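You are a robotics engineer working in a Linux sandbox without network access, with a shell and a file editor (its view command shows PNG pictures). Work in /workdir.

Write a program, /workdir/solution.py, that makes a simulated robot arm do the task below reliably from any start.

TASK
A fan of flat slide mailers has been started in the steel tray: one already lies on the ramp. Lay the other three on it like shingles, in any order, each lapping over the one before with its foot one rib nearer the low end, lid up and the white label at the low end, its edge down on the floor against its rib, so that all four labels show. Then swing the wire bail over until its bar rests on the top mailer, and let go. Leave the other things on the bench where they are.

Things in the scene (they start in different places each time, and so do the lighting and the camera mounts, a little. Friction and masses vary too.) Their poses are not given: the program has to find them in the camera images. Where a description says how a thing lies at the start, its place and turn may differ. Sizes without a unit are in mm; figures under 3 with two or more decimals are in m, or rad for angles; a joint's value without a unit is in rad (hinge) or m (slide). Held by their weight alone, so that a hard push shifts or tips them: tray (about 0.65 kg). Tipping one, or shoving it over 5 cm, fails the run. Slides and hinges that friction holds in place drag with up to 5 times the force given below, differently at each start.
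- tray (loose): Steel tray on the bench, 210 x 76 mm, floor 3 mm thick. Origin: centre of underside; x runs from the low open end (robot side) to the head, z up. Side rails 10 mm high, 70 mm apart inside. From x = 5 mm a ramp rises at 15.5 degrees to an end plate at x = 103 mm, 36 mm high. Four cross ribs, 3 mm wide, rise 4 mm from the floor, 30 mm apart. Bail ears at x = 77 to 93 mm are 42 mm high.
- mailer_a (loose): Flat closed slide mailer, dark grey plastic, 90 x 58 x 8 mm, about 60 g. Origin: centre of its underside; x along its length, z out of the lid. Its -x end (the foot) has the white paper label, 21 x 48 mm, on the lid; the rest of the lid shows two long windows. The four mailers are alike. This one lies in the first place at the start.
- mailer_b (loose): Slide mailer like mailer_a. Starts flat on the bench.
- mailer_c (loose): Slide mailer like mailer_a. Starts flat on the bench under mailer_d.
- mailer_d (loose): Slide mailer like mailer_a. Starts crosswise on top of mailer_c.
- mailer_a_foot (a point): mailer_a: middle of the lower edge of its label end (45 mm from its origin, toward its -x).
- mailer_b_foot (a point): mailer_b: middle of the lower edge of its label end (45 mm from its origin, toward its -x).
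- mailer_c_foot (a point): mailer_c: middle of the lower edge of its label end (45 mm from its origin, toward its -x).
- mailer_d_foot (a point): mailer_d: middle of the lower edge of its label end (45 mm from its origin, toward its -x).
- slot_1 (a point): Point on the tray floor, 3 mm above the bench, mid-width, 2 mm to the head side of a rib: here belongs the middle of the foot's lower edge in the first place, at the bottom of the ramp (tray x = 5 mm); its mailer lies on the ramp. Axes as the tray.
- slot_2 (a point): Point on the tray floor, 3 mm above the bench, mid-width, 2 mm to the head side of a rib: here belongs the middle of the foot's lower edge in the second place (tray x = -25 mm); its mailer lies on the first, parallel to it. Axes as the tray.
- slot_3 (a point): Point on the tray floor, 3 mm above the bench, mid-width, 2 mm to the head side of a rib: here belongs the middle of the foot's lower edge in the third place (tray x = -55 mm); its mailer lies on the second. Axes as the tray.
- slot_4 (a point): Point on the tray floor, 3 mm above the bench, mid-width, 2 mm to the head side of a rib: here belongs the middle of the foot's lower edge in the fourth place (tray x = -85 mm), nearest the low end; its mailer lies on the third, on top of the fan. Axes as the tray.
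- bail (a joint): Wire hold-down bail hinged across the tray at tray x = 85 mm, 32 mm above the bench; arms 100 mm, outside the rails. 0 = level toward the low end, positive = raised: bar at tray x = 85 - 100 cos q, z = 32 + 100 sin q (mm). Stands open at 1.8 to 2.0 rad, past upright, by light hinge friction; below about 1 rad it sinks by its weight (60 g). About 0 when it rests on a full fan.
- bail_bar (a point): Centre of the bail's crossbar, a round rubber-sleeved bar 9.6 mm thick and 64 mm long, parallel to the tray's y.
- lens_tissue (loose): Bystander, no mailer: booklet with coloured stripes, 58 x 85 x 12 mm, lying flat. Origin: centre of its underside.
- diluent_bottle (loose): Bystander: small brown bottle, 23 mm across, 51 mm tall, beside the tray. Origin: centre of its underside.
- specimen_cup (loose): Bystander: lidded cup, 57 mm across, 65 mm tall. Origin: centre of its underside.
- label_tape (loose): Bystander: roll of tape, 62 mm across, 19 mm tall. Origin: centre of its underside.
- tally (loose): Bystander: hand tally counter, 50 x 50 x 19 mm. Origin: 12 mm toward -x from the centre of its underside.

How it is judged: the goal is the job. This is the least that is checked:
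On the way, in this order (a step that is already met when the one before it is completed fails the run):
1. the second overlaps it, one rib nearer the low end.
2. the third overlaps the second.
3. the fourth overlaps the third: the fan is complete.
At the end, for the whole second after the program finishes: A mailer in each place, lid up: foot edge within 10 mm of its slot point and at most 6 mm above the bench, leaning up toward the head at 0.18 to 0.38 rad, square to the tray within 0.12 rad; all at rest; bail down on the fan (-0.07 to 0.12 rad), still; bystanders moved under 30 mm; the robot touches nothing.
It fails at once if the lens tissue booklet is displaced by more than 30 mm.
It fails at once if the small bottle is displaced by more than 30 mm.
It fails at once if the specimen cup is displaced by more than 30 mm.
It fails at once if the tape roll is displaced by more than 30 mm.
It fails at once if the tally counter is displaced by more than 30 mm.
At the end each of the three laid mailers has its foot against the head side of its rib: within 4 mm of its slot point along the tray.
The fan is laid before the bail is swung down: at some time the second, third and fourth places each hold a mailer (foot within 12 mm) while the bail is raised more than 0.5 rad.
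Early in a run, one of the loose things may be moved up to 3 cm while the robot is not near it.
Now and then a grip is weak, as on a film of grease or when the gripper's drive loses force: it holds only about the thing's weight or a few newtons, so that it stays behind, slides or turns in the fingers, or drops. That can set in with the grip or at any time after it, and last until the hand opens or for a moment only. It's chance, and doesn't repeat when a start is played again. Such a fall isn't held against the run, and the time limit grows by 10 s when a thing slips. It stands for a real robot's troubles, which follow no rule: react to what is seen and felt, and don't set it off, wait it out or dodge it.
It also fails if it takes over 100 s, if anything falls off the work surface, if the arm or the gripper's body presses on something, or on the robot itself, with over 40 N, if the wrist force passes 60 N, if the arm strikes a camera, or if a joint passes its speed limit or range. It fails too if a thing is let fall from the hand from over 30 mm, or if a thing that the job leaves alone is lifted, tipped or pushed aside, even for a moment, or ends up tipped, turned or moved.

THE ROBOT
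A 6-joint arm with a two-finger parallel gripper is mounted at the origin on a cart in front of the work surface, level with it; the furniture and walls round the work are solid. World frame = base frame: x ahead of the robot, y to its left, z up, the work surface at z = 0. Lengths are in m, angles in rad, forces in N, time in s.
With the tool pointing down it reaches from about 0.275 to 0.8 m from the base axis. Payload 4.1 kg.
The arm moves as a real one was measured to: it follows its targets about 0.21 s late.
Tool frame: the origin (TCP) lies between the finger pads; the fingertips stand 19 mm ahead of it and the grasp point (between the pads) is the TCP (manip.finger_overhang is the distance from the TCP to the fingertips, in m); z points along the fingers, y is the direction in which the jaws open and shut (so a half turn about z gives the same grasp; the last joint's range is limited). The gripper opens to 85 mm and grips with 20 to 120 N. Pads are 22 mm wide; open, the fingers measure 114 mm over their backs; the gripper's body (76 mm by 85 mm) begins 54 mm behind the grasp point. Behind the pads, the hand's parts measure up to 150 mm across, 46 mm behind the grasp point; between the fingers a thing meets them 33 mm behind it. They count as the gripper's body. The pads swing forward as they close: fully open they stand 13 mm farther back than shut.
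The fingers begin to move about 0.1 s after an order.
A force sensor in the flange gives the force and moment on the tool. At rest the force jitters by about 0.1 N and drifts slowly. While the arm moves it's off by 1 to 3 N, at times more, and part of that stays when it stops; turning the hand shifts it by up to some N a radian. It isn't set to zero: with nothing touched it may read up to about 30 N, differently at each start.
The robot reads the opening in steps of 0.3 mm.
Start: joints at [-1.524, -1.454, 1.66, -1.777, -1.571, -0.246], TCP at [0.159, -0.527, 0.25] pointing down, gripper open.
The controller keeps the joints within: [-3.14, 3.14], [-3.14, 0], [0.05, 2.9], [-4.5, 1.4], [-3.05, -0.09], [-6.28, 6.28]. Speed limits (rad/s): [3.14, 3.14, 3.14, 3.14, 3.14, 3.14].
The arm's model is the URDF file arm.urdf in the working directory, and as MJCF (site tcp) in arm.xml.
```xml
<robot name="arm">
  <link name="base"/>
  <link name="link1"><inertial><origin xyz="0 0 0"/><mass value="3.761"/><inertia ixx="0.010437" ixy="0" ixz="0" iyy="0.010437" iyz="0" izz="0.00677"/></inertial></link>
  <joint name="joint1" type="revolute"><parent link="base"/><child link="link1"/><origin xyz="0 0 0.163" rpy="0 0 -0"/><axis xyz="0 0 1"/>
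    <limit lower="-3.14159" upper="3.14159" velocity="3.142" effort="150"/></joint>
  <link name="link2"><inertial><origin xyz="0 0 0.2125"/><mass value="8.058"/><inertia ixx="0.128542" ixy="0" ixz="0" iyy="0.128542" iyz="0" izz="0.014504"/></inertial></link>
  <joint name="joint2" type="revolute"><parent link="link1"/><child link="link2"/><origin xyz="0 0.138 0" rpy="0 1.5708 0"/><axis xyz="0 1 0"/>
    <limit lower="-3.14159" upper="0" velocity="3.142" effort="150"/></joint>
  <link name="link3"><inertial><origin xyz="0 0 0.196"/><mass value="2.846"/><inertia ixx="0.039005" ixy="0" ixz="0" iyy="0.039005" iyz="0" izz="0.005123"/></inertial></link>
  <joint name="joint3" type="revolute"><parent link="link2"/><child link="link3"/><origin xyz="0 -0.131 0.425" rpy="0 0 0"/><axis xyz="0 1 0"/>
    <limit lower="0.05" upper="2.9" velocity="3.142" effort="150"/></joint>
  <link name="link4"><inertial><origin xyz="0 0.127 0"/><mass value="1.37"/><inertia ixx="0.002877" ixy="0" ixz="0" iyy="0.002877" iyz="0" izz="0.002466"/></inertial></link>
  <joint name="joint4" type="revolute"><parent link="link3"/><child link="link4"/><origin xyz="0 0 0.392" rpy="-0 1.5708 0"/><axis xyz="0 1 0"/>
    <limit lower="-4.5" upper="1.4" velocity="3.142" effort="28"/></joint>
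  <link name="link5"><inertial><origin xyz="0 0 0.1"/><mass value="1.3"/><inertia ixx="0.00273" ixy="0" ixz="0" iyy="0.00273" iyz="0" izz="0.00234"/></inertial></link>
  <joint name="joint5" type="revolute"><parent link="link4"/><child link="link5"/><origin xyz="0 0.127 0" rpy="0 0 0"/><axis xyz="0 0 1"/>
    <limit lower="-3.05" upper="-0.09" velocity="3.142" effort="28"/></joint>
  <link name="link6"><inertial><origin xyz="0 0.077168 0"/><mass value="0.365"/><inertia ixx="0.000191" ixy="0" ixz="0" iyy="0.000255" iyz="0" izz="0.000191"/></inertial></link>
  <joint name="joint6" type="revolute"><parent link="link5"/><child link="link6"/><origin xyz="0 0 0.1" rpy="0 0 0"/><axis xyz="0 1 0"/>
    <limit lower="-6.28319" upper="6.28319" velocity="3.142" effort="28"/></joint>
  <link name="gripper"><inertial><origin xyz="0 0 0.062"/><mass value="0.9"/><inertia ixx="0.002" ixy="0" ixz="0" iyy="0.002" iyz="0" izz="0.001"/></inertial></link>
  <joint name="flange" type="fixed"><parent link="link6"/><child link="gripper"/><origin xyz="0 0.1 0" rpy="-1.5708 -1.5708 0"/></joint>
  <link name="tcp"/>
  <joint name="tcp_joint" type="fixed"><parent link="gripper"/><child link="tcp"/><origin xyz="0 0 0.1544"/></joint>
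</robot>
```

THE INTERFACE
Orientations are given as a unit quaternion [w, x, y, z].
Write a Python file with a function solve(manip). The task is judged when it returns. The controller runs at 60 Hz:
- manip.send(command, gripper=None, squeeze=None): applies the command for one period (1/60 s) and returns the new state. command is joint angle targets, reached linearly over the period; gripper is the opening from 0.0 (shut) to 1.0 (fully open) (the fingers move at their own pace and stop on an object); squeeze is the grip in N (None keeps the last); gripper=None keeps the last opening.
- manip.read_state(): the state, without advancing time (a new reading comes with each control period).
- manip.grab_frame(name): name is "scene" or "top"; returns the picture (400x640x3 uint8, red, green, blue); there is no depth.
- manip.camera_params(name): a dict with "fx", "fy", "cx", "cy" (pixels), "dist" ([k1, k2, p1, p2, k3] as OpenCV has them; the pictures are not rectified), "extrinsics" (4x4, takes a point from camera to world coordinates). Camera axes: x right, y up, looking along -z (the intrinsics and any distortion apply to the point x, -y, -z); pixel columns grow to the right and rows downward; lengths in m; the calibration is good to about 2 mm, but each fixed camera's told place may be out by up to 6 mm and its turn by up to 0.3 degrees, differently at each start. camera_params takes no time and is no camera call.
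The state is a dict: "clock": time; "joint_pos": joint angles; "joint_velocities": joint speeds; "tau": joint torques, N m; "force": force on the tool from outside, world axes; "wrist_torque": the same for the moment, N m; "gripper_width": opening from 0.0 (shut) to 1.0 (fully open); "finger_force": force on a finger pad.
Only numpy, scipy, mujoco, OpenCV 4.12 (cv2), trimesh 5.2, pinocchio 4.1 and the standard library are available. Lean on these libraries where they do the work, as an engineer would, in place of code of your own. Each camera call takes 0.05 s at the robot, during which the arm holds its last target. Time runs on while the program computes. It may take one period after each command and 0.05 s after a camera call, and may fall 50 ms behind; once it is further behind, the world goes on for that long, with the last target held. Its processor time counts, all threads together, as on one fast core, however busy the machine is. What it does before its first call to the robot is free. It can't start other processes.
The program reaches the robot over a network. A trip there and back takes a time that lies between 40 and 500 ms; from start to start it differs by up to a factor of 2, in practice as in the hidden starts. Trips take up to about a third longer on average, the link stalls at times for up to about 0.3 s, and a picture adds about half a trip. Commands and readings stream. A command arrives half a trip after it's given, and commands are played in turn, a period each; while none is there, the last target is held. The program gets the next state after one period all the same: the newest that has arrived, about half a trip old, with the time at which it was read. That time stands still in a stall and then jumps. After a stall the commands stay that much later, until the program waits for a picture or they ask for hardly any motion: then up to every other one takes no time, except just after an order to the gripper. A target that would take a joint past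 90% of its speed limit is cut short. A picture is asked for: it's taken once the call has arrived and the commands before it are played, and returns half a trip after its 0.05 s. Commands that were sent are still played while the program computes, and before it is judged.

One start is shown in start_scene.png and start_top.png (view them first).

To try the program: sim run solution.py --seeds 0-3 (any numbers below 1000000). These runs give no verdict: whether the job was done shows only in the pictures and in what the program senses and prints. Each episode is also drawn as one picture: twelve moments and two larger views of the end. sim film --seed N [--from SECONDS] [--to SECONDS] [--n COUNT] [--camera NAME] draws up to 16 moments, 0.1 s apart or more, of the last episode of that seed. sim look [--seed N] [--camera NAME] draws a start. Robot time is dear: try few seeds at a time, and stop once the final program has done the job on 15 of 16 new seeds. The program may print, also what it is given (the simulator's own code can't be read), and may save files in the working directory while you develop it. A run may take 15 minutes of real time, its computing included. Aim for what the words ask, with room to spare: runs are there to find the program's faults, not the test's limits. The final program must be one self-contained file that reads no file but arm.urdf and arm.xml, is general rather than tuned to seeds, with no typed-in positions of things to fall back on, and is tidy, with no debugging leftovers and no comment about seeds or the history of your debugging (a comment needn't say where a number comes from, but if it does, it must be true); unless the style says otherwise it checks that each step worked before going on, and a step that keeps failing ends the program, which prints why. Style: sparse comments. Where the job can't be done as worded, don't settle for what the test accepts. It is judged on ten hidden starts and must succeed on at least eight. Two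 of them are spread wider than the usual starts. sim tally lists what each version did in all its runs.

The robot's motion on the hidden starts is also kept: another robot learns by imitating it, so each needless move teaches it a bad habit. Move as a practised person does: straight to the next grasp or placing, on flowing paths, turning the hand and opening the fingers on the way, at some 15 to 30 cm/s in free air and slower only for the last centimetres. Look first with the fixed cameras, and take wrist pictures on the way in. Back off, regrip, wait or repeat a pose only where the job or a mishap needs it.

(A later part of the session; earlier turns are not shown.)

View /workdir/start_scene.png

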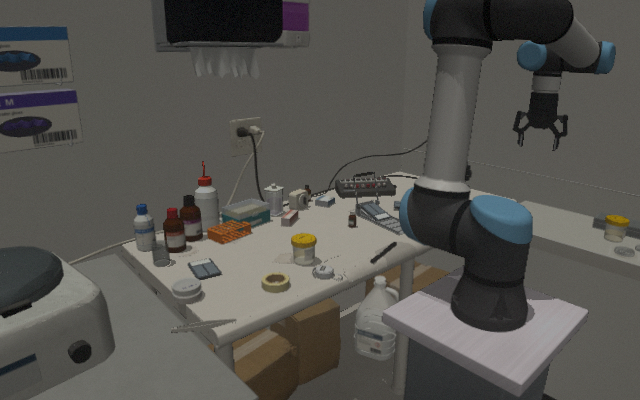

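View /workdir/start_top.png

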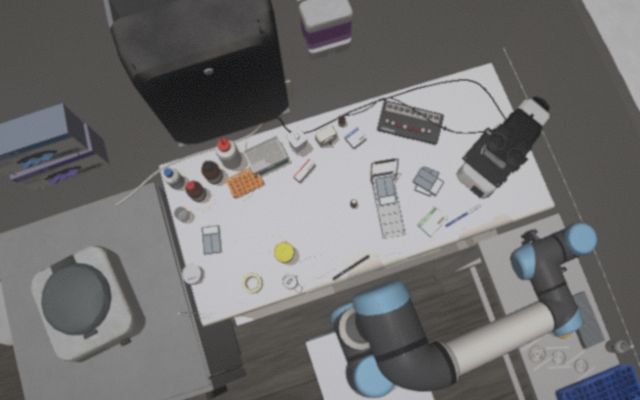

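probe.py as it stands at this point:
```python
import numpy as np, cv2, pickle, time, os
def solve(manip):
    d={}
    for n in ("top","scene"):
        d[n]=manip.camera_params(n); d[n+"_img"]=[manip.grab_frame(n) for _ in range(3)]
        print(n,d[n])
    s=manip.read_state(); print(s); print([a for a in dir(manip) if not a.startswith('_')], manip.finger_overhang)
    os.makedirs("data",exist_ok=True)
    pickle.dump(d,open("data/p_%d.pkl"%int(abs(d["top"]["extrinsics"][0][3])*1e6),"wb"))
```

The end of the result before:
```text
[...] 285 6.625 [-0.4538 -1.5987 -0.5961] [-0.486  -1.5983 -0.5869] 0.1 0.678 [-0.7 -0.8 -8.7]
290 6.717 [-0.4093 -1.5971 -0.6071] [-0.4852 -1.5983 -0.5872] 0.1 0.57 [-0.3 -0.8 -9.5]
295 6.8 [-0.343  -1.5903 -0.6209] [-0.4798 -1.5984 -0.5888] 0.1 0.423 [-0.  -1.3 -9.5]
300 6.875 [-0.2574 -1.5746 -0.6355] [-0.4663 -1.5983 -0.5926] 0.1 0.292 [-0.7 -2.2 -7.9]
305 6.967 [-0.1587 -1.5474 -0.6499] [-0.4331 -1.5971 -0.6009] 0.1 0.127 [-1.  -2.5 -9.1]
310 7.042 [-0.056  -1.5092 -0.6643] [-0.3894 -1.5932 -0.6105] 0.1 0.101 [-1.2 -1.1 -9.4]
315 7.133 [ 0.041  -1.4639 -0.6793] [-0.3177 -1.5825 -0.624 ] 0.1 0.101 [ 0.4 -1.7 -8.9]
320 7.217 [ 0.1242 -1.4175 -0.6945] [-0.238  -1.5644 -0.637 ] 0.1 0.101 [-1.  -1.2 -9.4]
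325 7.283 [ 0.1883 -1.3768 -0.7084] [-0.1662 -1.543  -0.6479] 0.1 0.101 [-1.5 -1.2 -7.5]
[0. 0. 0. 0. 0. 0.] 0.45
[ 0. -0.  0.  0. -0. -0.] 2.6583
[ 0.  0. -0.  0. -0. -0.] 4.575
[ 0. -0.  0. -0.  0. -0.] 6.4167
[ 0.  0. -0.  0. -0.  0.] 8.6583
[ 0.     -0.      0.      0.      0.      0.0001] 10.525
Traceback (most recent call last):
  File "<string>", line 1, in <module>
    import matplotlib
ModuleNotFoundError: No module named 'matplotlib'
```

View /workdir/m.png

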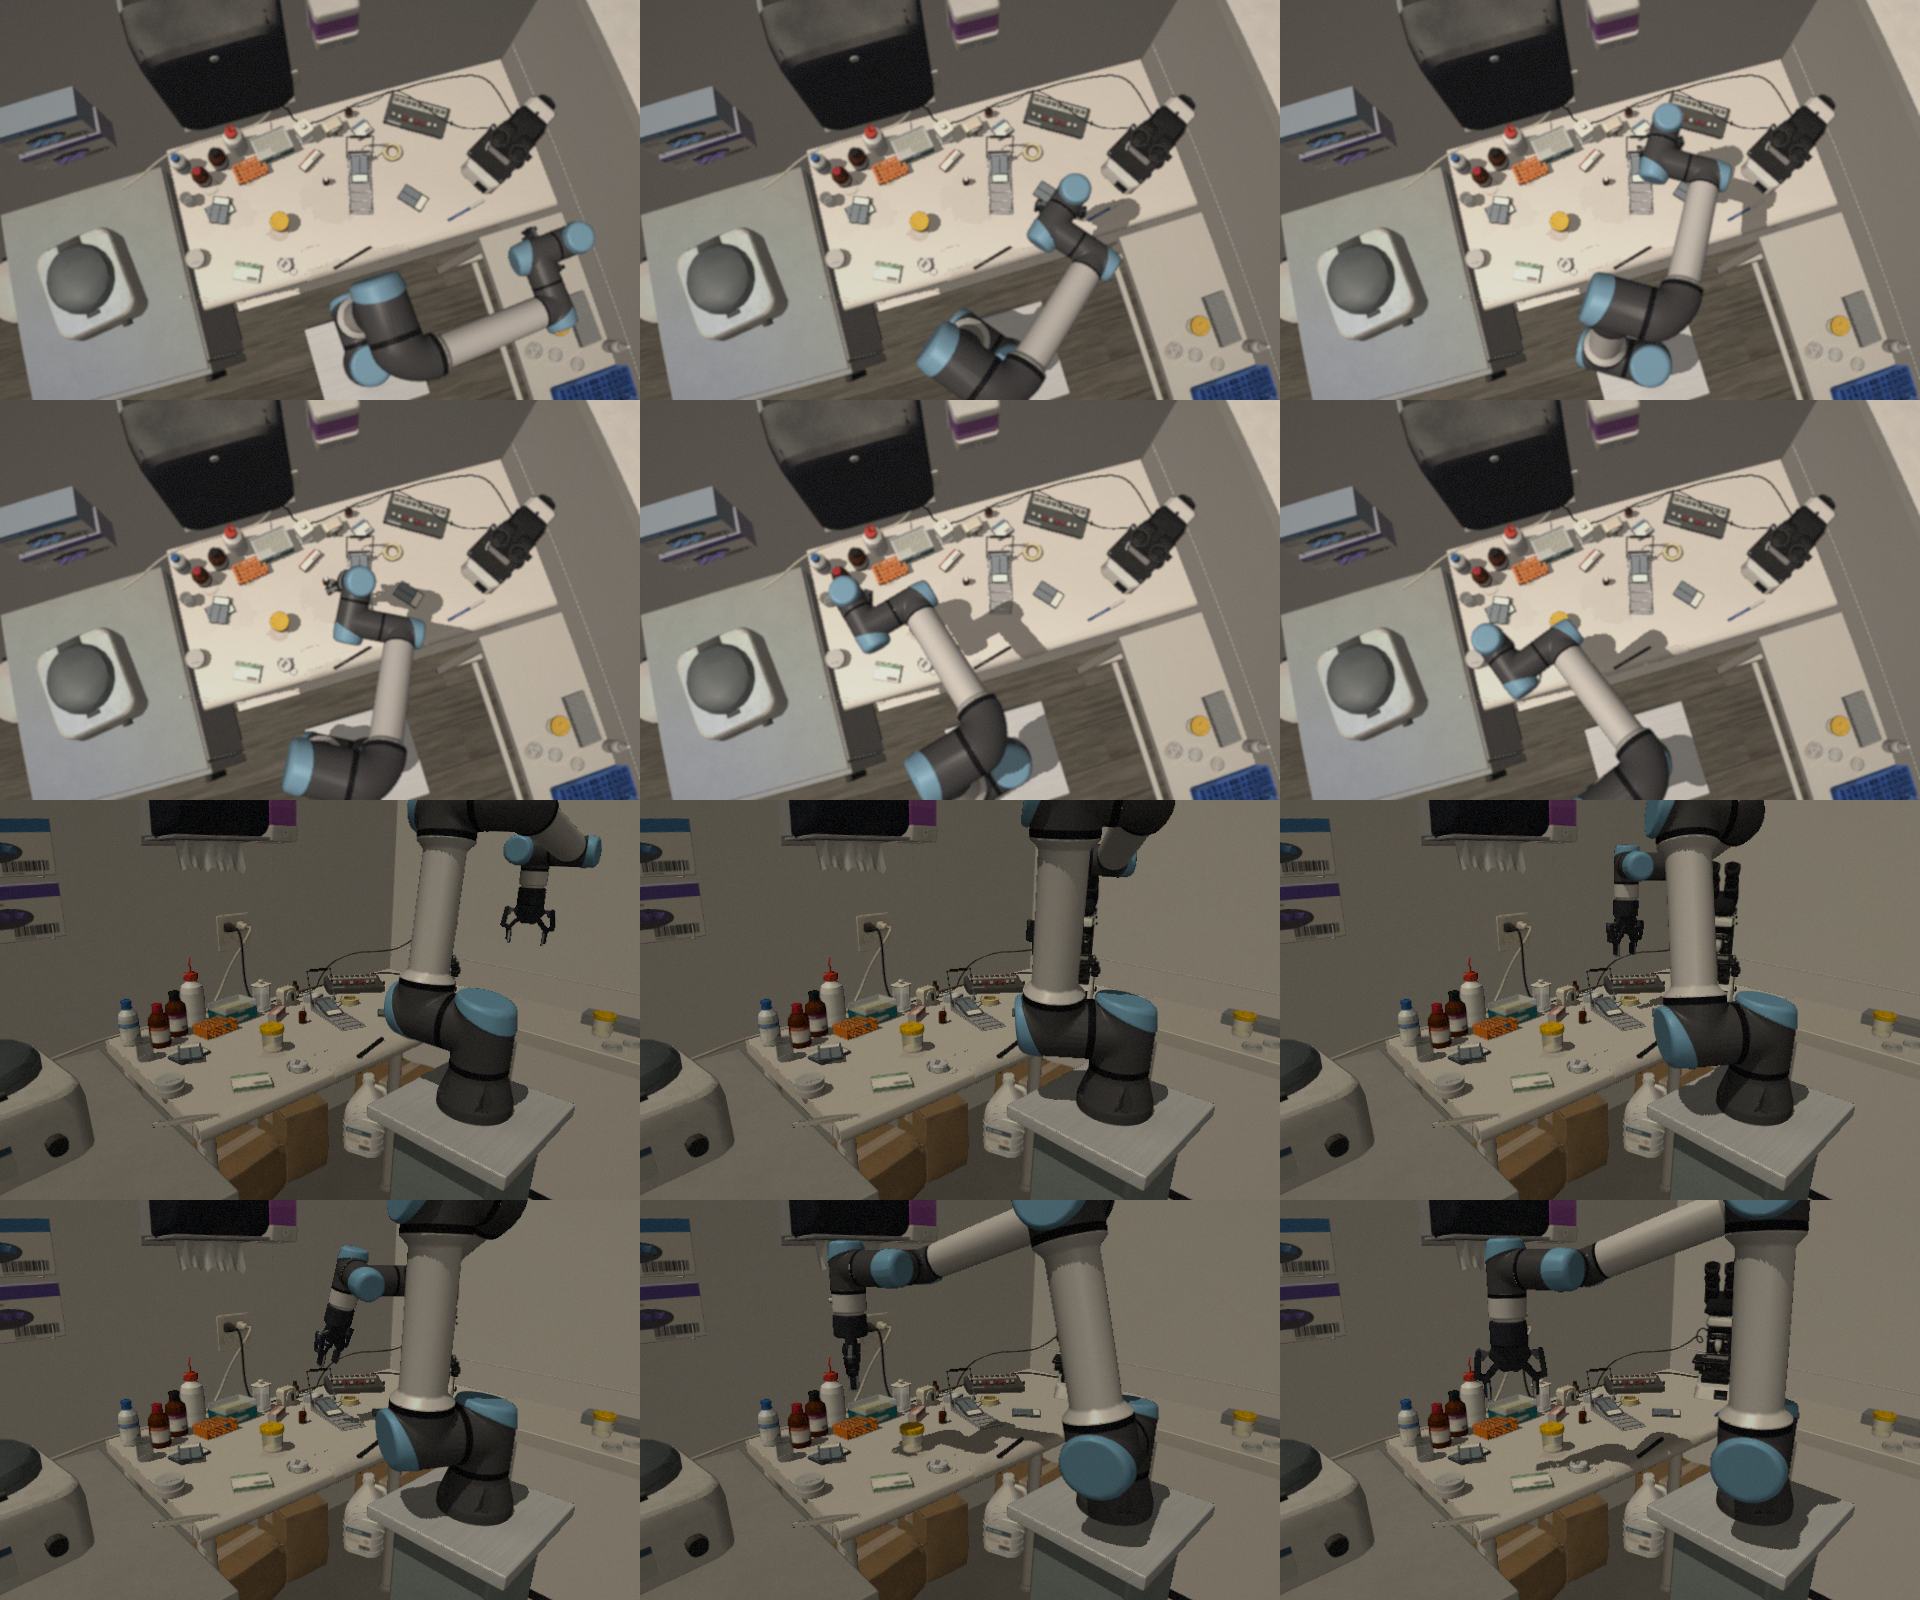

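```bash
cd /workdir; sed -i 's/W=\[\[.*/W=[[.36,-.25,.18,p[3]*.5,0],[.55,-.2,.19,0,0],[.5,-.05,.18,0,.27],[.55,.25,.15,.5,0],[.4,.3,.14,-.2,0]]/; s/T=max(.8,/T=max(1.1,/' probe2.py; sim run probe2.py --seeds 4-7 | grep -E "^seed|peaks"; sim run probe.py --seeds 8-19 | grep -E "^seed" | wc -l
cat > v3.py <<'E'
import pickle,cv2,numpy as np,glob
from lib0 import *
rows=[]
for d in starts()[:6]:
    r=[]
    for n in('top','scene'):
        u=proj(d[n],np.array([.58,-.1,.03])).astype(int)
        r.append(cv2.resize(d[n+'_i'][u[1]-50:u[1]+50,u[0]-50:u[0]+50],None,fx=5,fy=5,interpolation=cv2.INTER_NEAREST))
    rows.append(np.hstack(r))
cv2.imwrite('m.png',np.vstack([np.hstack(rows[i:i+2]) for i in(0,2,4)])[...,::-1])
E
cat > lib0.py <<'E'
import pickle,cv2,numpy as np,glob
np.set_printoptions(precision=4,suppress=True,linewidth=200)
def proj(c,P):
    E=np.array(c['extrinsics']);p=(P-E[:3,3])@E[:3,:3];x=p[...,0]/-p[...,2];y=p[...,1]/p[...,2]
    k=1+c['dist'][0]*(x*x+y*y);return np.stack([c['fx']*x*k+c['cx'],c['fy']*y*k+c['cy']],-1)
def starts():
    o=[]
    for f in sorted(glob.glob('data/[cp]_*')):
        d=pickle.load(open(f,'rb'));d['name']=f
        for n in('top','scene'): d[n+'_i']=d['shots'][0][n] if 'shots' in d else d[n+'_img'][0]
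        o.append(d)
    return o
E
python3 v3.py
```

View /workdir/m.png

```text
seed 4: ran (12.17 s)
  peaks (forces smoothed over 0.04 s; joint_speed as a share of its limit): {'wrist_N': 2.2, 'joint_speed': 0.44}
seed 5: ran (12.62 s)
  peaks (forces smoothed over 0.04 s; joint_speed as a share of its limit): {'wrist_N': 1.61, 'joint_speed': 0.56}
seed 6: ran (12.17 s)
  peaks (forces smoothed over 0.04 s; joint_speed as a share of its limit): {'wrist_N': 2.49, 'joint_speed': 0.37}
seed 7: ran (11.85 s)
  peaks (forces smoothed over 0.04 s; joint_speed as a share of its limit): {'wrist_N': 2.21, 'joint_speed': 0.45}
seed 4 drawn, picture: /workdir/pics/film_8_4.png
seed 5 drawn, picture: /workdir/pics/film_8_5.png
seed 6 drawn, picture: /workdir/pics/film_8_6.png
seed 7 drawn, picture: /workdir/pics/film_8_7.png
12
```

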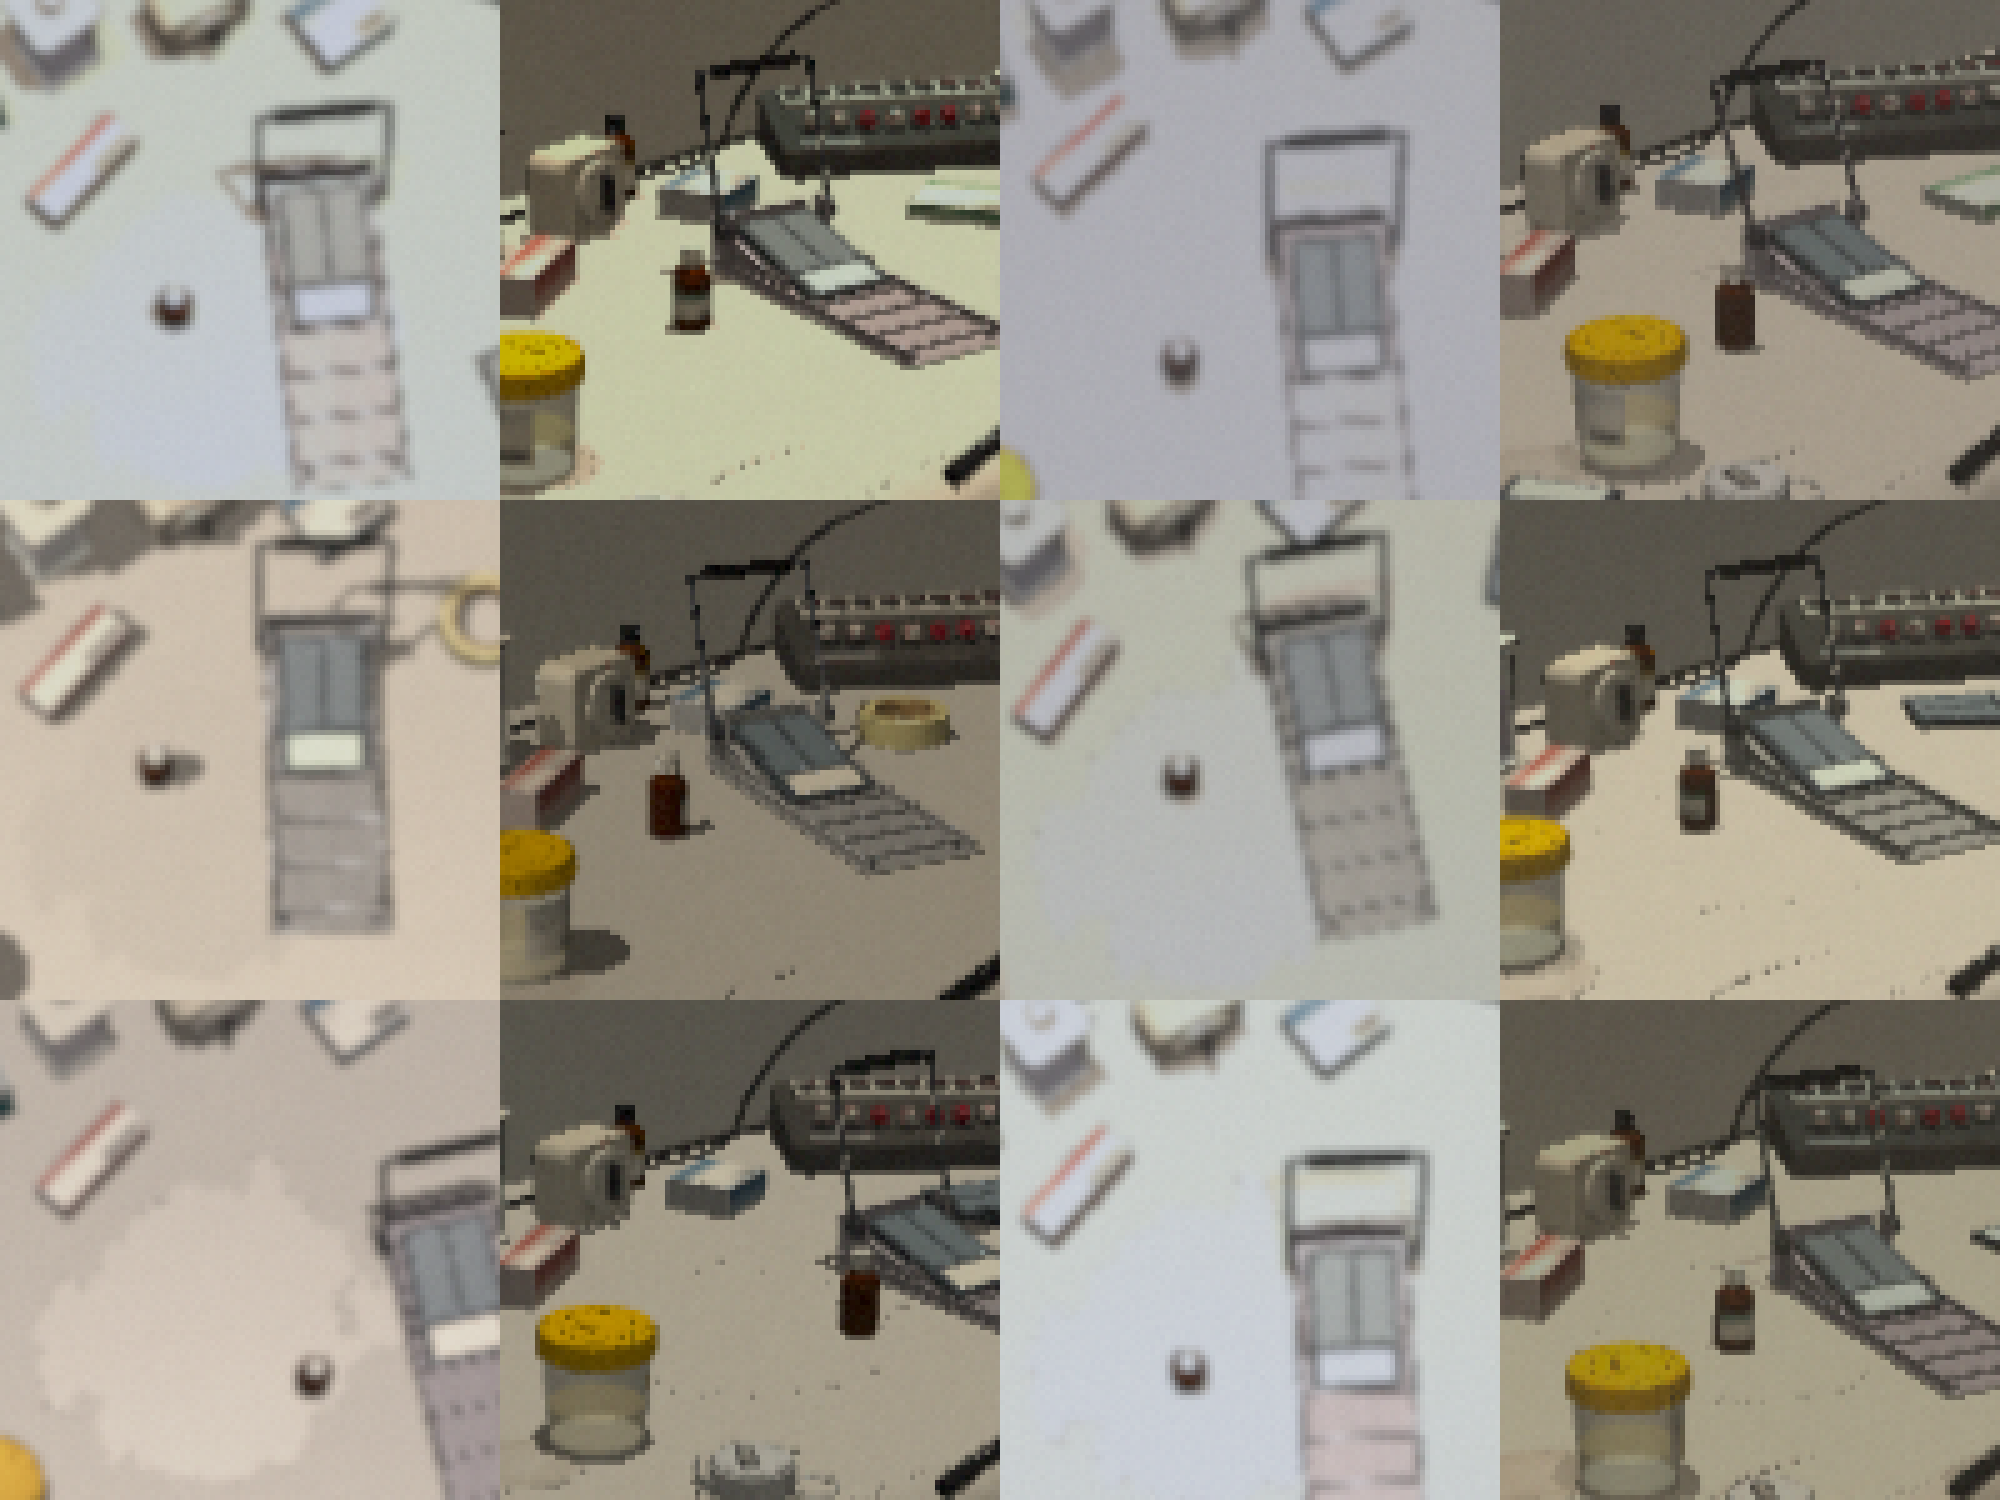

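```bash
cd /workdir; cat > caps.py <<'E'
from lib0 import *
import mujoco
from scipy.spatial.transform import Rotation as Rot
from scipy.optimize import least_squares
M=mujoco.MjModel.from_xml_path("arm.xml");D=mujoco.MjData(M)
def links(q):
    D.qpos[:]=q;mujoco.mj_kinematics(M,D);return D.xpos.copy(),D.xmat.reshape(-1,3,3).copy()
CAPS={'sh':(1,[0,0,.06],.062),'up':(2,[0,.06,0],.062),'el':(2,[0,.06,.425],.062),'fa':(3,[0,-.04,.392],.042),'w1':(4,[0,.127,-.045],.042),'w2':(5,[0,-.045,.1],.042)}
def blob(img,u,r):
    x0,y0=(u-r*1.5-4).astype(int);x1,y1=(u+r*1.5+5).astype(int)
    if x0<0 or y0<0 or x1>640 or y1>400: 
        x0,y0=max(x0,0),max(y0,0)
    w=img[y0:y1,x0:x1].astype(np.float32)
    if w.size<300: return
    g=np.median(img[::8,::8].reshape(-1,3)/(img[::8,::8,1].reshape(-1,1)+1e-3),0)
    w=w/g.astype(np.float32)
    c=w[...,2]-w[...,0];s=c/(w[...,2]+w[...,0]+10)
    m=((s>.12)&(w[...,1]>w[...,0]+.4*c)).astype(np.uint8)
    m=cv2.morphologyEx(m,cv2.MORPH_OPEN,np.ones((3,3)))
    n,l,st,ce=cv2.connectedComponentsWithStats(m)
    if n<2:return
    k=1+np.argmax(st[1:,4]/(1+(np.linalg.norm(ce[1:]-(u-[x0,y0]),axis=1)/r*2)**2));m=(l==k).astype(np.uint8)
    if st[k,4]<40 or m[0].any() or m[-1].any() or m[:,0].any() or m[:,-1].any():return
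    core=cv2.erode(m,np.ones((5,5))).astype(np.float32)
    if core.sum()<3:return
    lev=cv2.GaussianBlur(c*core,(0,0),2)/(cv2.GaussianBlur(core,(0,0),2)+1e-9)
    near=cv2.dilate(m,np.ones((3,3)))
    a=np.clip((c/np.maximum(lev,5)-.25)*2,0,1)*near;a=np.maximum(a,core)
    mo=cv2.moments(a)
    return np.array([mo['m10']/mo['m00']+x0,mo['m01']/mo['m00']+y0]),mo['m00']
def gather():
    obs=[];S=starts()
    for i,d in enumerate(S):
        shots=d.get('shots') or [dict(q=np.array([-1.524096, -1.4535  ,  1.66, -1.777296, -1.5708  , -0.246096]),top=d['top_i'],scene=d['scene_i'])]
        for j,s in enumerate(shots):
            P,R=links(s['q'])
            for n in('top','scene'):
                E=d[n]['extrinsics']
                for k,(b,o,r) in CAPS.items():
                    p=P[b]+R[b]@o;z=-(p-E[:3,3])@E[:3,2];rp=r*d[n]['fx']/z
                    u=proj(d[n],p);v=R[b].T@(E[:3,3]-p);v/=np.linalg.norm(v)
                    o_=blob(s[n],u,rp) if 0<u[0]<640 and 0<u[1]<400 else None
                    if o_ is not None: obs.append(dict(i=i,j=j,n=n,k=k,P=P[b],R=R[b],u=o_[0],a=o_[1]/(np.pi*rp*rp),v=v,d=o_[0]-u))
    return S,obs
if __name__=="__main__":
    S,obs=gather()
    for n in('top','scene'):
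      for k in CAPS:
        print(n,k)
        for o in obs:
            if o['n']==n and o['k']==k and o['i']<3: print('  ',o['i'],o['j'],o['d'].round(1),round(o['a'],3),o['v'].round(2))
E
python3 caps.py
```

```text
top sh
   0 0 [-4.6  2.5] 0.613 [-0.05  0.08  1.  ]
   0 1 [ -9.6 -11.2] 0.198 [0.   0.09 1.  ]
   0 2 [-1.1  4.4] 0.641 [0.04 0.08 1.  ]
   0 4 [-1.1  0.7] 0.846 [0.09 0.03 1.  ]
   0 5 [14.3  0.5] 0.141 [0.09 0.02 1.  ]
   1 0 [-4.5  1.6] 0.55 [-0.03  0.08  1.  ]
   1 1 [ -2.8 -18.6] 0.046 [0.02 0.09 1.  ]
   1 2 [-0.1  5.9] 0.499 [0.05 0.08 1.  ]
   1 3 [-13.7 -12.6] 0.033 [0.06 0.07 1.  ]
   1 4 [ 0.2 -0.7] 0.84 [0.09 0.02 1.  ]
   1 5 [13.6  0.3] 0.212 [0.09 0.01 1.  ]
   2 0 [-6.5  0.6] 0.61 [-0.04  0.08  1.  ]
   2 1 [ -7.8 -16.9] 0.119 [0.01 0.09 1.  ]
   2 2 [-2.7 -2. ] 0.839 [0.05 0.08 1.  ]
   2 4 [-0.2 -0.3] 0.752 [0.09 0.02 1.  ]
top up
top el
   0 0 [ 3.7 10. ] 0.465 [-0.22 -0.07  0.97]
   0 1 [10.4  2.6] 0.532 [ 0.26 -0.05  0.96]
   0 4 [ 8.  -5.1] 0.42 [-0.29 -0.12  0.95]
   1 0 [ 0.1 10.1] 0.529 [-0.2  -0.06  0.98]
   1 1 [9.3 5.5] 0.512 [ 0.14 -0.05  0.99]
   1 4 [ 9.  -4.4] 0.423 [-0.34 -0.14  0.93]
   2 0 [-1.   8.7] 0.531 [-0.21 -0.06  0.98]
   2 1 [7.8 2.1] 0.541 [ 0.19 -0.05  0.98]
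   2 3 [ 8.5 -0.1] 0.505 [ 0.1  -0.06  0.99]
top fa
   0 0 [3.2 1.4] 0.302 [-0.83  0.11 -0.55]
   0 1 [2.6 0.6] 0.317 [-0.82  0.13 -0.55]
   0 2 [ 2.6 -0.5] 0.299 [-0.79  0.12 -0.6 ]
   0 3 [ 2.1 -1.3] 0.294 [-0.77  0.11 -0.63]
   0 4 [ 1.  -1.7] 0.303 [-0.77  0.06 -0.63]
   0 5 [ 0.6 -1.6] 0.294 [-0.77  0.04 -0.63]
   1 0 [ 5.  -0.2] 0.301 [-0.83  0.12 -0.54]
   1 1 [ 4.1 -1. ] 0.304 [-0.81  0.12 -0.58]
   1 2 [ 3.4 -2.6] 0.303 [-0.8   0.11 -0.59]
   1 3 [ 2.9 -2.5] 0.288 [-0.79  0.1  -0.61]
   1 4 [ 0.8 -3.4] 0.299 [-0.77  0.05 -0.63]
   1 5 [ 0.5 -2.5] 0.288 [-0.77  0.03 -0.64]
   2 0 [ 2.1 -0.7] 0.3 [-0.83  0.12 -0.55]
   2 1 [ 1.4 -2.2] 0.323 [-0.86  0.13 -0.49]
   2 2 [ 1.4 -3.4] 0.316 [-0.81  0.12 -0.57]
   2 3 [ 1.  -3.4] 0.314 [-0.8   0.11 -0.59]
   2 4 [-1.4 -4. ] 0.314 [-0.84  0.05 -0.54]
   2 5 [-1.6 -3.7] 0.319 [-0.86  0.04 -0.51]
top w1
   0 0 [ 4.  -0.9] 0.584 [-0.94 -0.01 -0.35]
   0 1 [ 2.3 -3.3] 0.466 [-0.98  0.   -0.17]
   0 2 [ 0.8 -4. ] 0.51 [-0.97 -0.   -0.26]
   0 3 [-0.9 -1.9] 0.38 [-0.99 -0.02  0.1 ]
   0 4 [-2.4 -3.2] 0.488 [-0.97 -0.06 -0.22]
   0 5 [-3.2 -2.5] 0.45 [-0.99 -0.08 -0.14]
   1 0 [ 7.2 -3.8] 0.487 [-0.94 -0.01 -0.33]
   1 1 [ 3.5 -5.1] 0.466 [-0.98  0.   -0.19]
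   1 2 [ 1.4 -6.3] 0.472 [-0.97 -0.01 -0.24]
   1 3 [-0.1 -3.3] 0.392 [-1.   -0.02  0.08]
   1 4 [-2.4 -4.7] 0.453 [-0.97 -0.07 -0.23]
   1 5 [-2.7 -3.2] 0.448 [-0.99 -0.09 -0.15]
   2 0 [ 3.3 -3.7] 0.616 [-0.94 -0.   -0.34]
   2 1 [ 0.9 -5.8] 0.527 [-0.98  0.01 -0.2 ]
   2 2 [-0.9 -6.3] 0.606 [-0.96 -0.   -0.28]
   2 3 [-2.1 -5.1] 0.403 [-1.   -0.01  0.06]
   2 4 [-4.5 -5.6] 0.497 [-0.97 -0.07 -0.22]
   2 5 [-5.2 -4.8] 0.465 [-0.98 -0.09 -0.15]
top w2
   0 0 [-1.2  2.4] 0.687 [ 0.01 -0.89 -0.45]
   0 1 [-0.1  2.1] 0.711 [-0.   -0.96 -0.28]
   0 2 [0.9 2.1] 0.713 [ 0.   -0.93 -0.36]
   0 3 [0.4 1.1] 0.758 [-0.08 -1.   -0.  ]
   0 4 [1.9 1. ] 0.711 [ 0.06 -0.94 -0.33]
   0 5 [1.6 0.6] 0.725 [ 0.08 -0.97 -0.25]
   1 0 [ 0.3 -0.3] 0.705 [ 0.01 -0.9  -0.44]
   1 1 [0.9 0. ] 0.71 [-0.   -0.95 -0.3 ]
   1 2 [ 0.7 -0. ] 0.706 [ 0.01 -0.94 -0.35]
   1 3 [ 0.3 -0.5] 0.764 [-0.14 -0.99 -0.02]
   1 4 [1.1 0.1] 0.706 [ 0.07 -0.94 -0.34]
   1 5 [1.3 0.2] 0.72 [ 0.09 -0.96 -0.25]
   2 0 [-2.5 -0.3] 0.724 [ 0.   -0.9  -0.44]
   2 1 [-1.8 -0. ] 0.736 [-0.01 -0.95 -0.31]
   2 2 [-0.8 -0.1] 0.739 [ 0.   -0.92 -0.39]
   2 3 [-2.2 -1.5] 0.793 [-0.15 -0.99 -0.05]
   2 4 [-0.2 -1.3] 0.746 [ 0.07 -0.94 -0.33]
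   2 5 [-0.1 -1.2] 0.733 [ 0.09 -0.96 -0.26]
scene sh
   0 0 [-1.6  8.7] 0.598 [-0.89 -0.36  0.27]
   0 1 [-0.3  6.7] 0.457 [-0.95  0.18  0.27]
   0 2 [0.4 5.1] 0.363 [-0.8   0.53  0.27]
   0 3 [1.1 4.3] 0.314 [-0.68  0.69  0.27]
   0 4 [11.8  3.6] 0.144 [-0.19  0.94  0.27]
   1 0 [-1.1  8.2] 0.612 [-0.89 -0.34  0.3 ]
   1 1 [-0.   6.2] 0.468 [-0.93  0.2   0.3 ]
   1 2 [0.5 4.7] 0.379 [-0.79  0.53  0.3 ]
   1 3 [0.9 4.2] 0.348 [-0.71  0.64  0.3 ]
   1 4 [9.4 2.9] 0.179 [-0.21  0.93  0.3 ]
   2 0 [ 0.5 14.4] 0.618 [-0.88 -0.38  0.29]
   2 1 [ 2.1 12.6] 0.454 [-0.94  0.21  0.29]
   2 2 [ 2.2 10.9] 0.382 [-0.81  0.51  0.29]
   2 3 [ 2.1 10.7] 0.365 [-0.77  0.57  0.29]
   2 4 [15.1  9.8] 0.136 [-0.18  0.94  0.29]
scene up
   0 0 [-9.8  2.8] 0.178 [-0.83 -0.52  0.21]
   0 1 [0.2 4.7] 0.218 [-0.86 -0.04  0.51]
   0 2 [5.4 0.7] 0.495 [-0.92  0.33  0.19]
   0 3 [ 4.5 -0.9] 0.566 [-0.75  0.52  0.4 ]
   0 4 [ 1.1 -5.3] 0.782 [-0.35  0.88  0.32]
   0 5 [-1.4 -5.8] 0.767 [-0.08  0.91  0.41]
   1 0 [-9.2  1.9] 0.162 [-0.83 -0.51  0.23]
   1 1 [1.6 4.1] 0.225 [-0.9  -0.02  0.44]
   1 2 [5.5 0.1] 0.484 [-0.91  0.34  0.24]
   1 3 [ 4.6 -1. ] 0.508 [-0.76  0.46  0.45]
   1 4 [ 2.  -5.7] 0.771 [-0.39  0.86  0.33]
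   1 5 [-0.7 -6.3] 0.757 [-0.1   0.89  0.44]
   2 0 [-8.3  6.4] 0.16 [-0.81 -0.54  0.22]
   2 1 [3.  9.8] 0.223 [-0.88 -0.02  0.47]
   2 2 [7.7 6.1] 0.493 [-0.95  0.3   0.12]
   2 3 [6.5 5.8] 0.458 [-0.83  0.37  0.41]
   2 4 [3.6 0.9] 0.765 [-0.32  0.87  0.37]
   2 5 [2.1 0.7] 0.755 [-0.12  0.89  0.43]
scene el
scene fa
   0 0 [-1.9 -0.7] 0.416 [ 0.23 -0.23 -0.95]
   0 1 [1.1 3.4] 0.208 [ 0.34  0.17 -0.92]
   1 0 [-0.7 -0.9] 0.41 [ 0.21 -0.22 -0.95]
   1 1 [2.1 2.9] 0.201 [ 0.34  0.18 -0.92]
   2 0 [1.3 4.4] 0.415 [ 0.23 -0.24 -0.94]
   2 1 [3.9 9.6] 0.169 [ 0.28  0.18 -0.94]
scene w1
   0 0 [-0.7 -0.9] 0.806 [ 0.03 -0.36 -0.93]
   0 3 [-5.3 -3.1] 0.956 [-0.29  0.47 -0.83]
   0 4 [-8.1 -0.8] 0.956 [-0.06  0.75 -0.65]
   0 5 [-10.1  -1. ] 0.886 [-0.09  0.89 -0.45]
   1 0 [ 0.2 -1.1] 0.78 [ 0.01 -0.35 -0.94]
   1 3 [-4.6 -4. ] 0.949 [-0.29  0.43 -0.86]
   1 4 [-7.5 -2.3] 0.959 [-0.09  0.73 -0.68]
   1 5 [-9.6 -2.4] 0.893 [-0.11  0.88 -0.47]
   2 0 [2.5 3.8] 0.772 [ 0.03 -0.37 -0.93]
   2 2 [-3.7 -0.6] 1.128 [-0.01  0.26 -0.97]
   2 3 [-1.9  0.9] 0.936 [-0.26  0.35 -0.9 ]
   2 4 [-6.1  2.7] 0.956 [-0.02  0.76 -0.65]
   2 5 [-7.5  3. ] 0.911 [-0.02  0.86 -0.51]
scene w2
   0 3 [-3.2  0.4] 0.408 [-0.44 -0.18 -0.88]
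   0 4 [-4.1  1. ] 0.325 [-0.68 -0.01 -0.73]
   0 5 [-4.7  1.8] 0.363 [-0.81 -0.03 -0.58]
   1 3 [-2.8 -0.9] 0.382 [-0.42 -0.15 -0.9 ]
   1 4 [-3.2 -0.8] 0.339 [-0.66 -0.04 -0.75]
   1 5 [-4.1  0.2] 0.383 [-0.8  -0.05 -0.59]
   2 3 [-0.5  3.5] 0.376 [-0.34 -0.15 -0.93]
   2 4 [-2.   3.4] 0.334 [-0.68  0.03 -0.73]
   2 5 [-2.3  4.1] 0.348 [-0.78  0.03 -0.63]
```

```bash
cd /workdir; cat > ba.py <<'E'
from caps import *
S,obs=gather()
def cam(d,n,x):
    c=dict(d[n]);E=np.array(c['extrinsics']).copy();E[:3,3]+=x[:3];E[:3,:3]=Rot.from_rotvec(x[3:]).as_matrix()@E[:3,:3];c['extrinsics']=E;return c
def patch(c,img,x,y,h=.05):
    X,Y=np.meshgrid(x+np.arange(-h,h,.001),y+np.arange(-h,h,.001));u=proj(c,np.stack([X,Y,0*X],-1)).astype(np.float32)
    return cv2.remap(cv2.cvtColor(img,cv2.COLOR_RGB2GRAY).astype(np.float32),u[...,0],u[...,1],cv2.INTER_CUBIC)
LM=[(.85,.45),(.31,-.04),(.36,-.43),(.84,-.83),(.30,.45)]
def lms(cams):
    out=np.zeros((len(S),len(LM),2))
    for k,(x,y) in enumerate(LM):
        t=patch(cams[0],S[0]['top_i'],x,y,.06 if k in(1,2) else .03)
        for i,d in enumerate(S):
            p=patch(cams[i],d['top_i'],x,y,.08 if k in(1,2) else .05)
            r=cv2.matchTemplate(p,t,cv2.TM_CCOEFF_NORMED);r=cv2.resize(r,None,fx=8,fy=8,interpolation=cv2.INTER_CUBIC)
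            out[i,k]=np.array(cv2.minMaxLoc(r)[3])/8
    return out-np.median(out,0)
a=lms([d['top'] for d in S]);print('nominal',a.std(0).ravel());print(a.reshape(len(S),-1).round(1))
for use in (['w2'],['w2','fa'],['w2','fa','el','w1']):
    O=[o for o in obs if o['n']=='top' and o['k'] in use and (o['k'] not in('el','w1') or o['j']==0)]
    sg={'w2':.15,'fa':.3,'el':.4,'w1':.5};N=len(S)
    def res(x,raw=False):
        cs=[cam(d,'top',x[6*i:6*i+6]) for i,d in enumerate(S)];pts=x[6*N:].reshape(-1,3)
        r=np.array([proj(cs[o['i']],o['P']+o['R']@(CAPS[o['k']][1]+pts[use.index(o['k'])]))-o['u'] for o in O])
        if raw:return r,cs,pts
        return np.r_[(r/np.array([sg[o['k']] for o in O])[:,None]).ravel(),(x[:6*N].reshape(-1,6)/([.003]*3+[.0025]*3)).ravel(),pts.ravel()/.03]
    x=least_squares(res,np.zeros(6*N+3*len(use)),x_scale=.003).x
    r,cs,pts=res(x,True)
    for k,p in zip(use,pts):
        m=[o['k']==k for o in O];print(k,sum(m),p+CAPS[k][1],r[m].std(0),np.abs(r[m]).max(0))
    a=lms(cs);print(use,a.std(0).ravel())
print(a.reshape(len(S),-1).round(1));print(x[:6*N].reshape(-1,6)*1000)
E
python3 ba.py
```

```text
nominal [ 5.1909  4.4888  4.5252  6.6463  4.9614  8.2955 10.9406  5.9193  4.5782  4.0364]
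[[ -1.4  -4.9  -3.2   4.8  -4.1   2.1  10.6  -0.1  -1.   -3.6]
 [  1.2  -3.1   1.4  -2.2   2.2  -2.9  18.2  -4.4   0.1  -5.3]
 [  8.8   0.    5.4   1.6   4.3   2.   24.1   0.1   6.5   1.2]
 [  4.8   0.6   4.6  -0.1   5.3  -3.8  22.1  -1.4   3.4  -1.1]
 [ -1.1  -8.   -0.6  -5.2  -0.1  -7.2  13.1  -8.6  -0.1  -8.2]
 [ -7.2  -4.8  -4.4 -10.2 -10.7   4.9  -5.    1.2  -5.5  -2.1]
 [  0.1   3.9  -0.6  14.1   0.1  10.    5.1  12.1   1.4   3.8]
 [ -2.4  -8.9  -4.4  -2.2  -3.7  -6.4  -6.1  -8.9  -3.2  -8.8]
 [  9.1  -1.1   5.6   6.1   5.2   3.   20.2  -0.5   8.9  -0.2]
 [ -0.1  -4.2  -5.3   9.8  -1.8  -6.9  -3.   -4.6  -1.5  -3.8]
 [ -3.1   6.9   1.4  -4.9   5.3 -16.    5.1   6.4  -4.5   3.9]
 [ -9.9  -4.  -10.4  -1.9 -10.7  -0.9  -9.6  -0.6  -8.6  -3.9]
 [ -2.2   3.5  -2.6   7.7  -2.7   7.   -5.9   5.5  -2.5   2.1]
 [  3.7   0.9   1.6   0.9  -1.9   6.9  -9.6   3.5   3.5   2.3]
 [  2.7   6.8   3.3  11.8   4.2   9.8   0.4  11.5   3.2   5.2]
 [  0.9   1.9   0.6   1.7   3.1 -17.9   9.5   6.1   0.6   1.9]
 [ -5.9   0.   -4.3  -5.1  -7.8   4.9  -5.    2.1  -4.8   0.8]
 [ -4.3   6.   -2.4   0.1  -0.6 -17.9  -2.   10.1  -3.4   6.1]
 [  5.9  -4.    4.6  -7.2   0.3   0.9  -9.6  -4.5   5.6  -1.1]
 [  8.6   0.    8.4  -9.2   5.3  -3.2  -0.4  -1.8   7.2   0.2]]
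w2 50 [-0.     -0.0358  0.0981] [0.1691 0.1015] [0.5697 0.2556]
['w2'] [ 3.4589  2.0538  2.4899  6.4401  2.1638  6.9041 11.8813  2.2247  2.8988  1.9719]
w2 50 [-0.     -0.0344  0.098 ] [0.16   0.1258] [0.5549 0.3406]
fa 50 [-0.0049 -0.042   0.3934] [0.2149 0.2468] [0.5901 0.5947]
['w2', 'fa'] [ 3.1965  2.2359  2.4311  6.9131  2.1198  6.9576 11.9237  2.1767  2.5026  2.386 ]
w2 50 [-0.0002 -0.0347  0.0985] [0.1773 0.141 ] [0.5998 0.3431]
fa 50 [-0.0045 -0.042   0.3944] [0.2137 0.2838] [0.5433 0.5926]
el 19 [-0.0091  0.0398  0.4296] [0.8329 0.2694] [2.951  0.6331]
w1 20 [-0.002   0.1298 -0.0359] [0.4847 0.3038] [1.2188 0.7   ]
['w2', 'fa', 'el', 'w1'] [ 2.1913  2.8947  2.2449  7.3812  2.0492  7.5706 13.1625  1.7567  1.7713  2.7927]
[[ -4.8  -2.1  -2.2   6.4  -1.2   0.2   4.5  -0.6  -2.6  -3.1]
 [ -5.4  -1.4  -1.4   3.4  -1.    0.9   0.9   2.2  -2.9  -3.4]
 [ -2.4   0.2   0.4  -3.7  -0.9  -0.1   6.6   1.7  -1.9  -0.4]
 [ -1.6   0.4   1.6   0.4   1.9  -4.1   5.8  -0.1  -0.4  -1.2]
 [ -2.5   0.7  -0.4   3.4   0.   -0.3  -0.9   1.1  -0.4   0.2]
 [ -4.4  -0.6   2.4  -9.6  -0.9   1.1  -4.    0.8  -2.4  -1.9]
 [ -0.6  -0.3  -1.6   9.8  -0.9   0.9  -6.1   1.2  -0.2   0.3]
 [  0.8   0.6  -0.4   8.3   0.2   1.1  24.8  -0.2   0.9   0.4]
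 [  1.8  -0.2  -0.6   7.6  -0.9   0.2  23.   -2.1   2.8   1.3]
 [  0.5  -0.3  -2.4  13.1   0.1  -2.8 -14.    0.9   0.1  -0.1]
 [ -0.5   2.3   3.4  -6.7   6.1 -19.8  -5.2  -0.9  -1.9   0.7]
 [  0.5  -0.4  -0.4  -0.4  -1.1  -1.9  -9.1  -1.9   0.8  -0.4]
 [  0.5  12.6  -1.4  15.6  -0.9   8.2  24.8   5.6  -1.8  11.2]
 [  2.4  -0.4   3.4  -2.4   0.1   2.8 -15.9   0.1   3.1  -0.4]
 [ -1.5  -0.3  -0.4   6.6   0.   -0.1 -15.9   0.9  -0.1  -0.6]
 [  1.4   1.6   2.4  -0.7   4.2 -19.8  18.    1.8   1.1   1.3]
 [  0.2   0.6   3.4  -6.6   0.1   0.9  13.   -1.1   1.1   0.1]
 [ -0.2   1.7   3.3  -6.6   4.  -19.8  -5.1  -0.8   0.9   0.6]
 [  0.5  -0.7   2.6  -6.4  -1.    0.1   6.2  -2.1   1.1   0.4]
 [  2.1   0.6   5.4  -9.3   2.4  -4.9 -15.9  -1.1   2.9  -0.1]]
[[  1.3661   5.9712  -2.8106  -3.8951   0.015    4.445 ]
 [  1.9277   1.801  -10.0043   0.69     1.5975  -0.3017]
 [ -1.981   -1.6623  -5.8426  -0.3201   1.9406   3.4161]
 [  0.8111   1.4092  -5.6726  -0.8252   1.6805   0.1242]
 [ -1.899   -0.1904  -4.8826   4.3129  -1.6506   0.7847]
 [  2.4335  -1.5328  -0.7537  -0.4291  -2.4371   7.06  ]
 [ -0.2923  -1.1371   3.8529  -2.5548   0.352    0.1334]
 [  2.1222   1.596   -3.7214   3.6385  -1.784    0.2311]
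 [ -2.0057  -0.0781  -0.0633   0.115    1.9658  -0.3169]
 [  1.0574  -1.8392  -6.1836   2.8583  -1.44     0.8991]
 [  1.3522  -2.8026  -1.9647  -0.5649  -1.1552  -2.0707]
 [  3.3228   0.5903  -0.8075   0.953   -3.963   -0.5958]
 [  0.6132   6.014    7.086   -0.1319  -0.3536   0.3844]
 [  1.187   -3.0822  -2.6532  -0.6017  -0.5298   2.8378]
 [ -0.8534  -3.2361  -0.0009  -1.9831   1.1221  -1.7242]
 [  0.5034  -1.4052  -0.461   -0.4827  -0.8411   1.152 ]
 [  2.7397  -1.7138  -2.1148  -0.1144  -2.9626   1.5399]
 [  1.6997  -2.8479   0.331   -2.3694  -2.2941   1.168 ]
 [ -1.8586  -1.1458  -3.27     0.8316   0.0698   3.0818]
 [ -1.2035  -2.4795  -4.8085   0.8329   0.6499   1.5806]]
```

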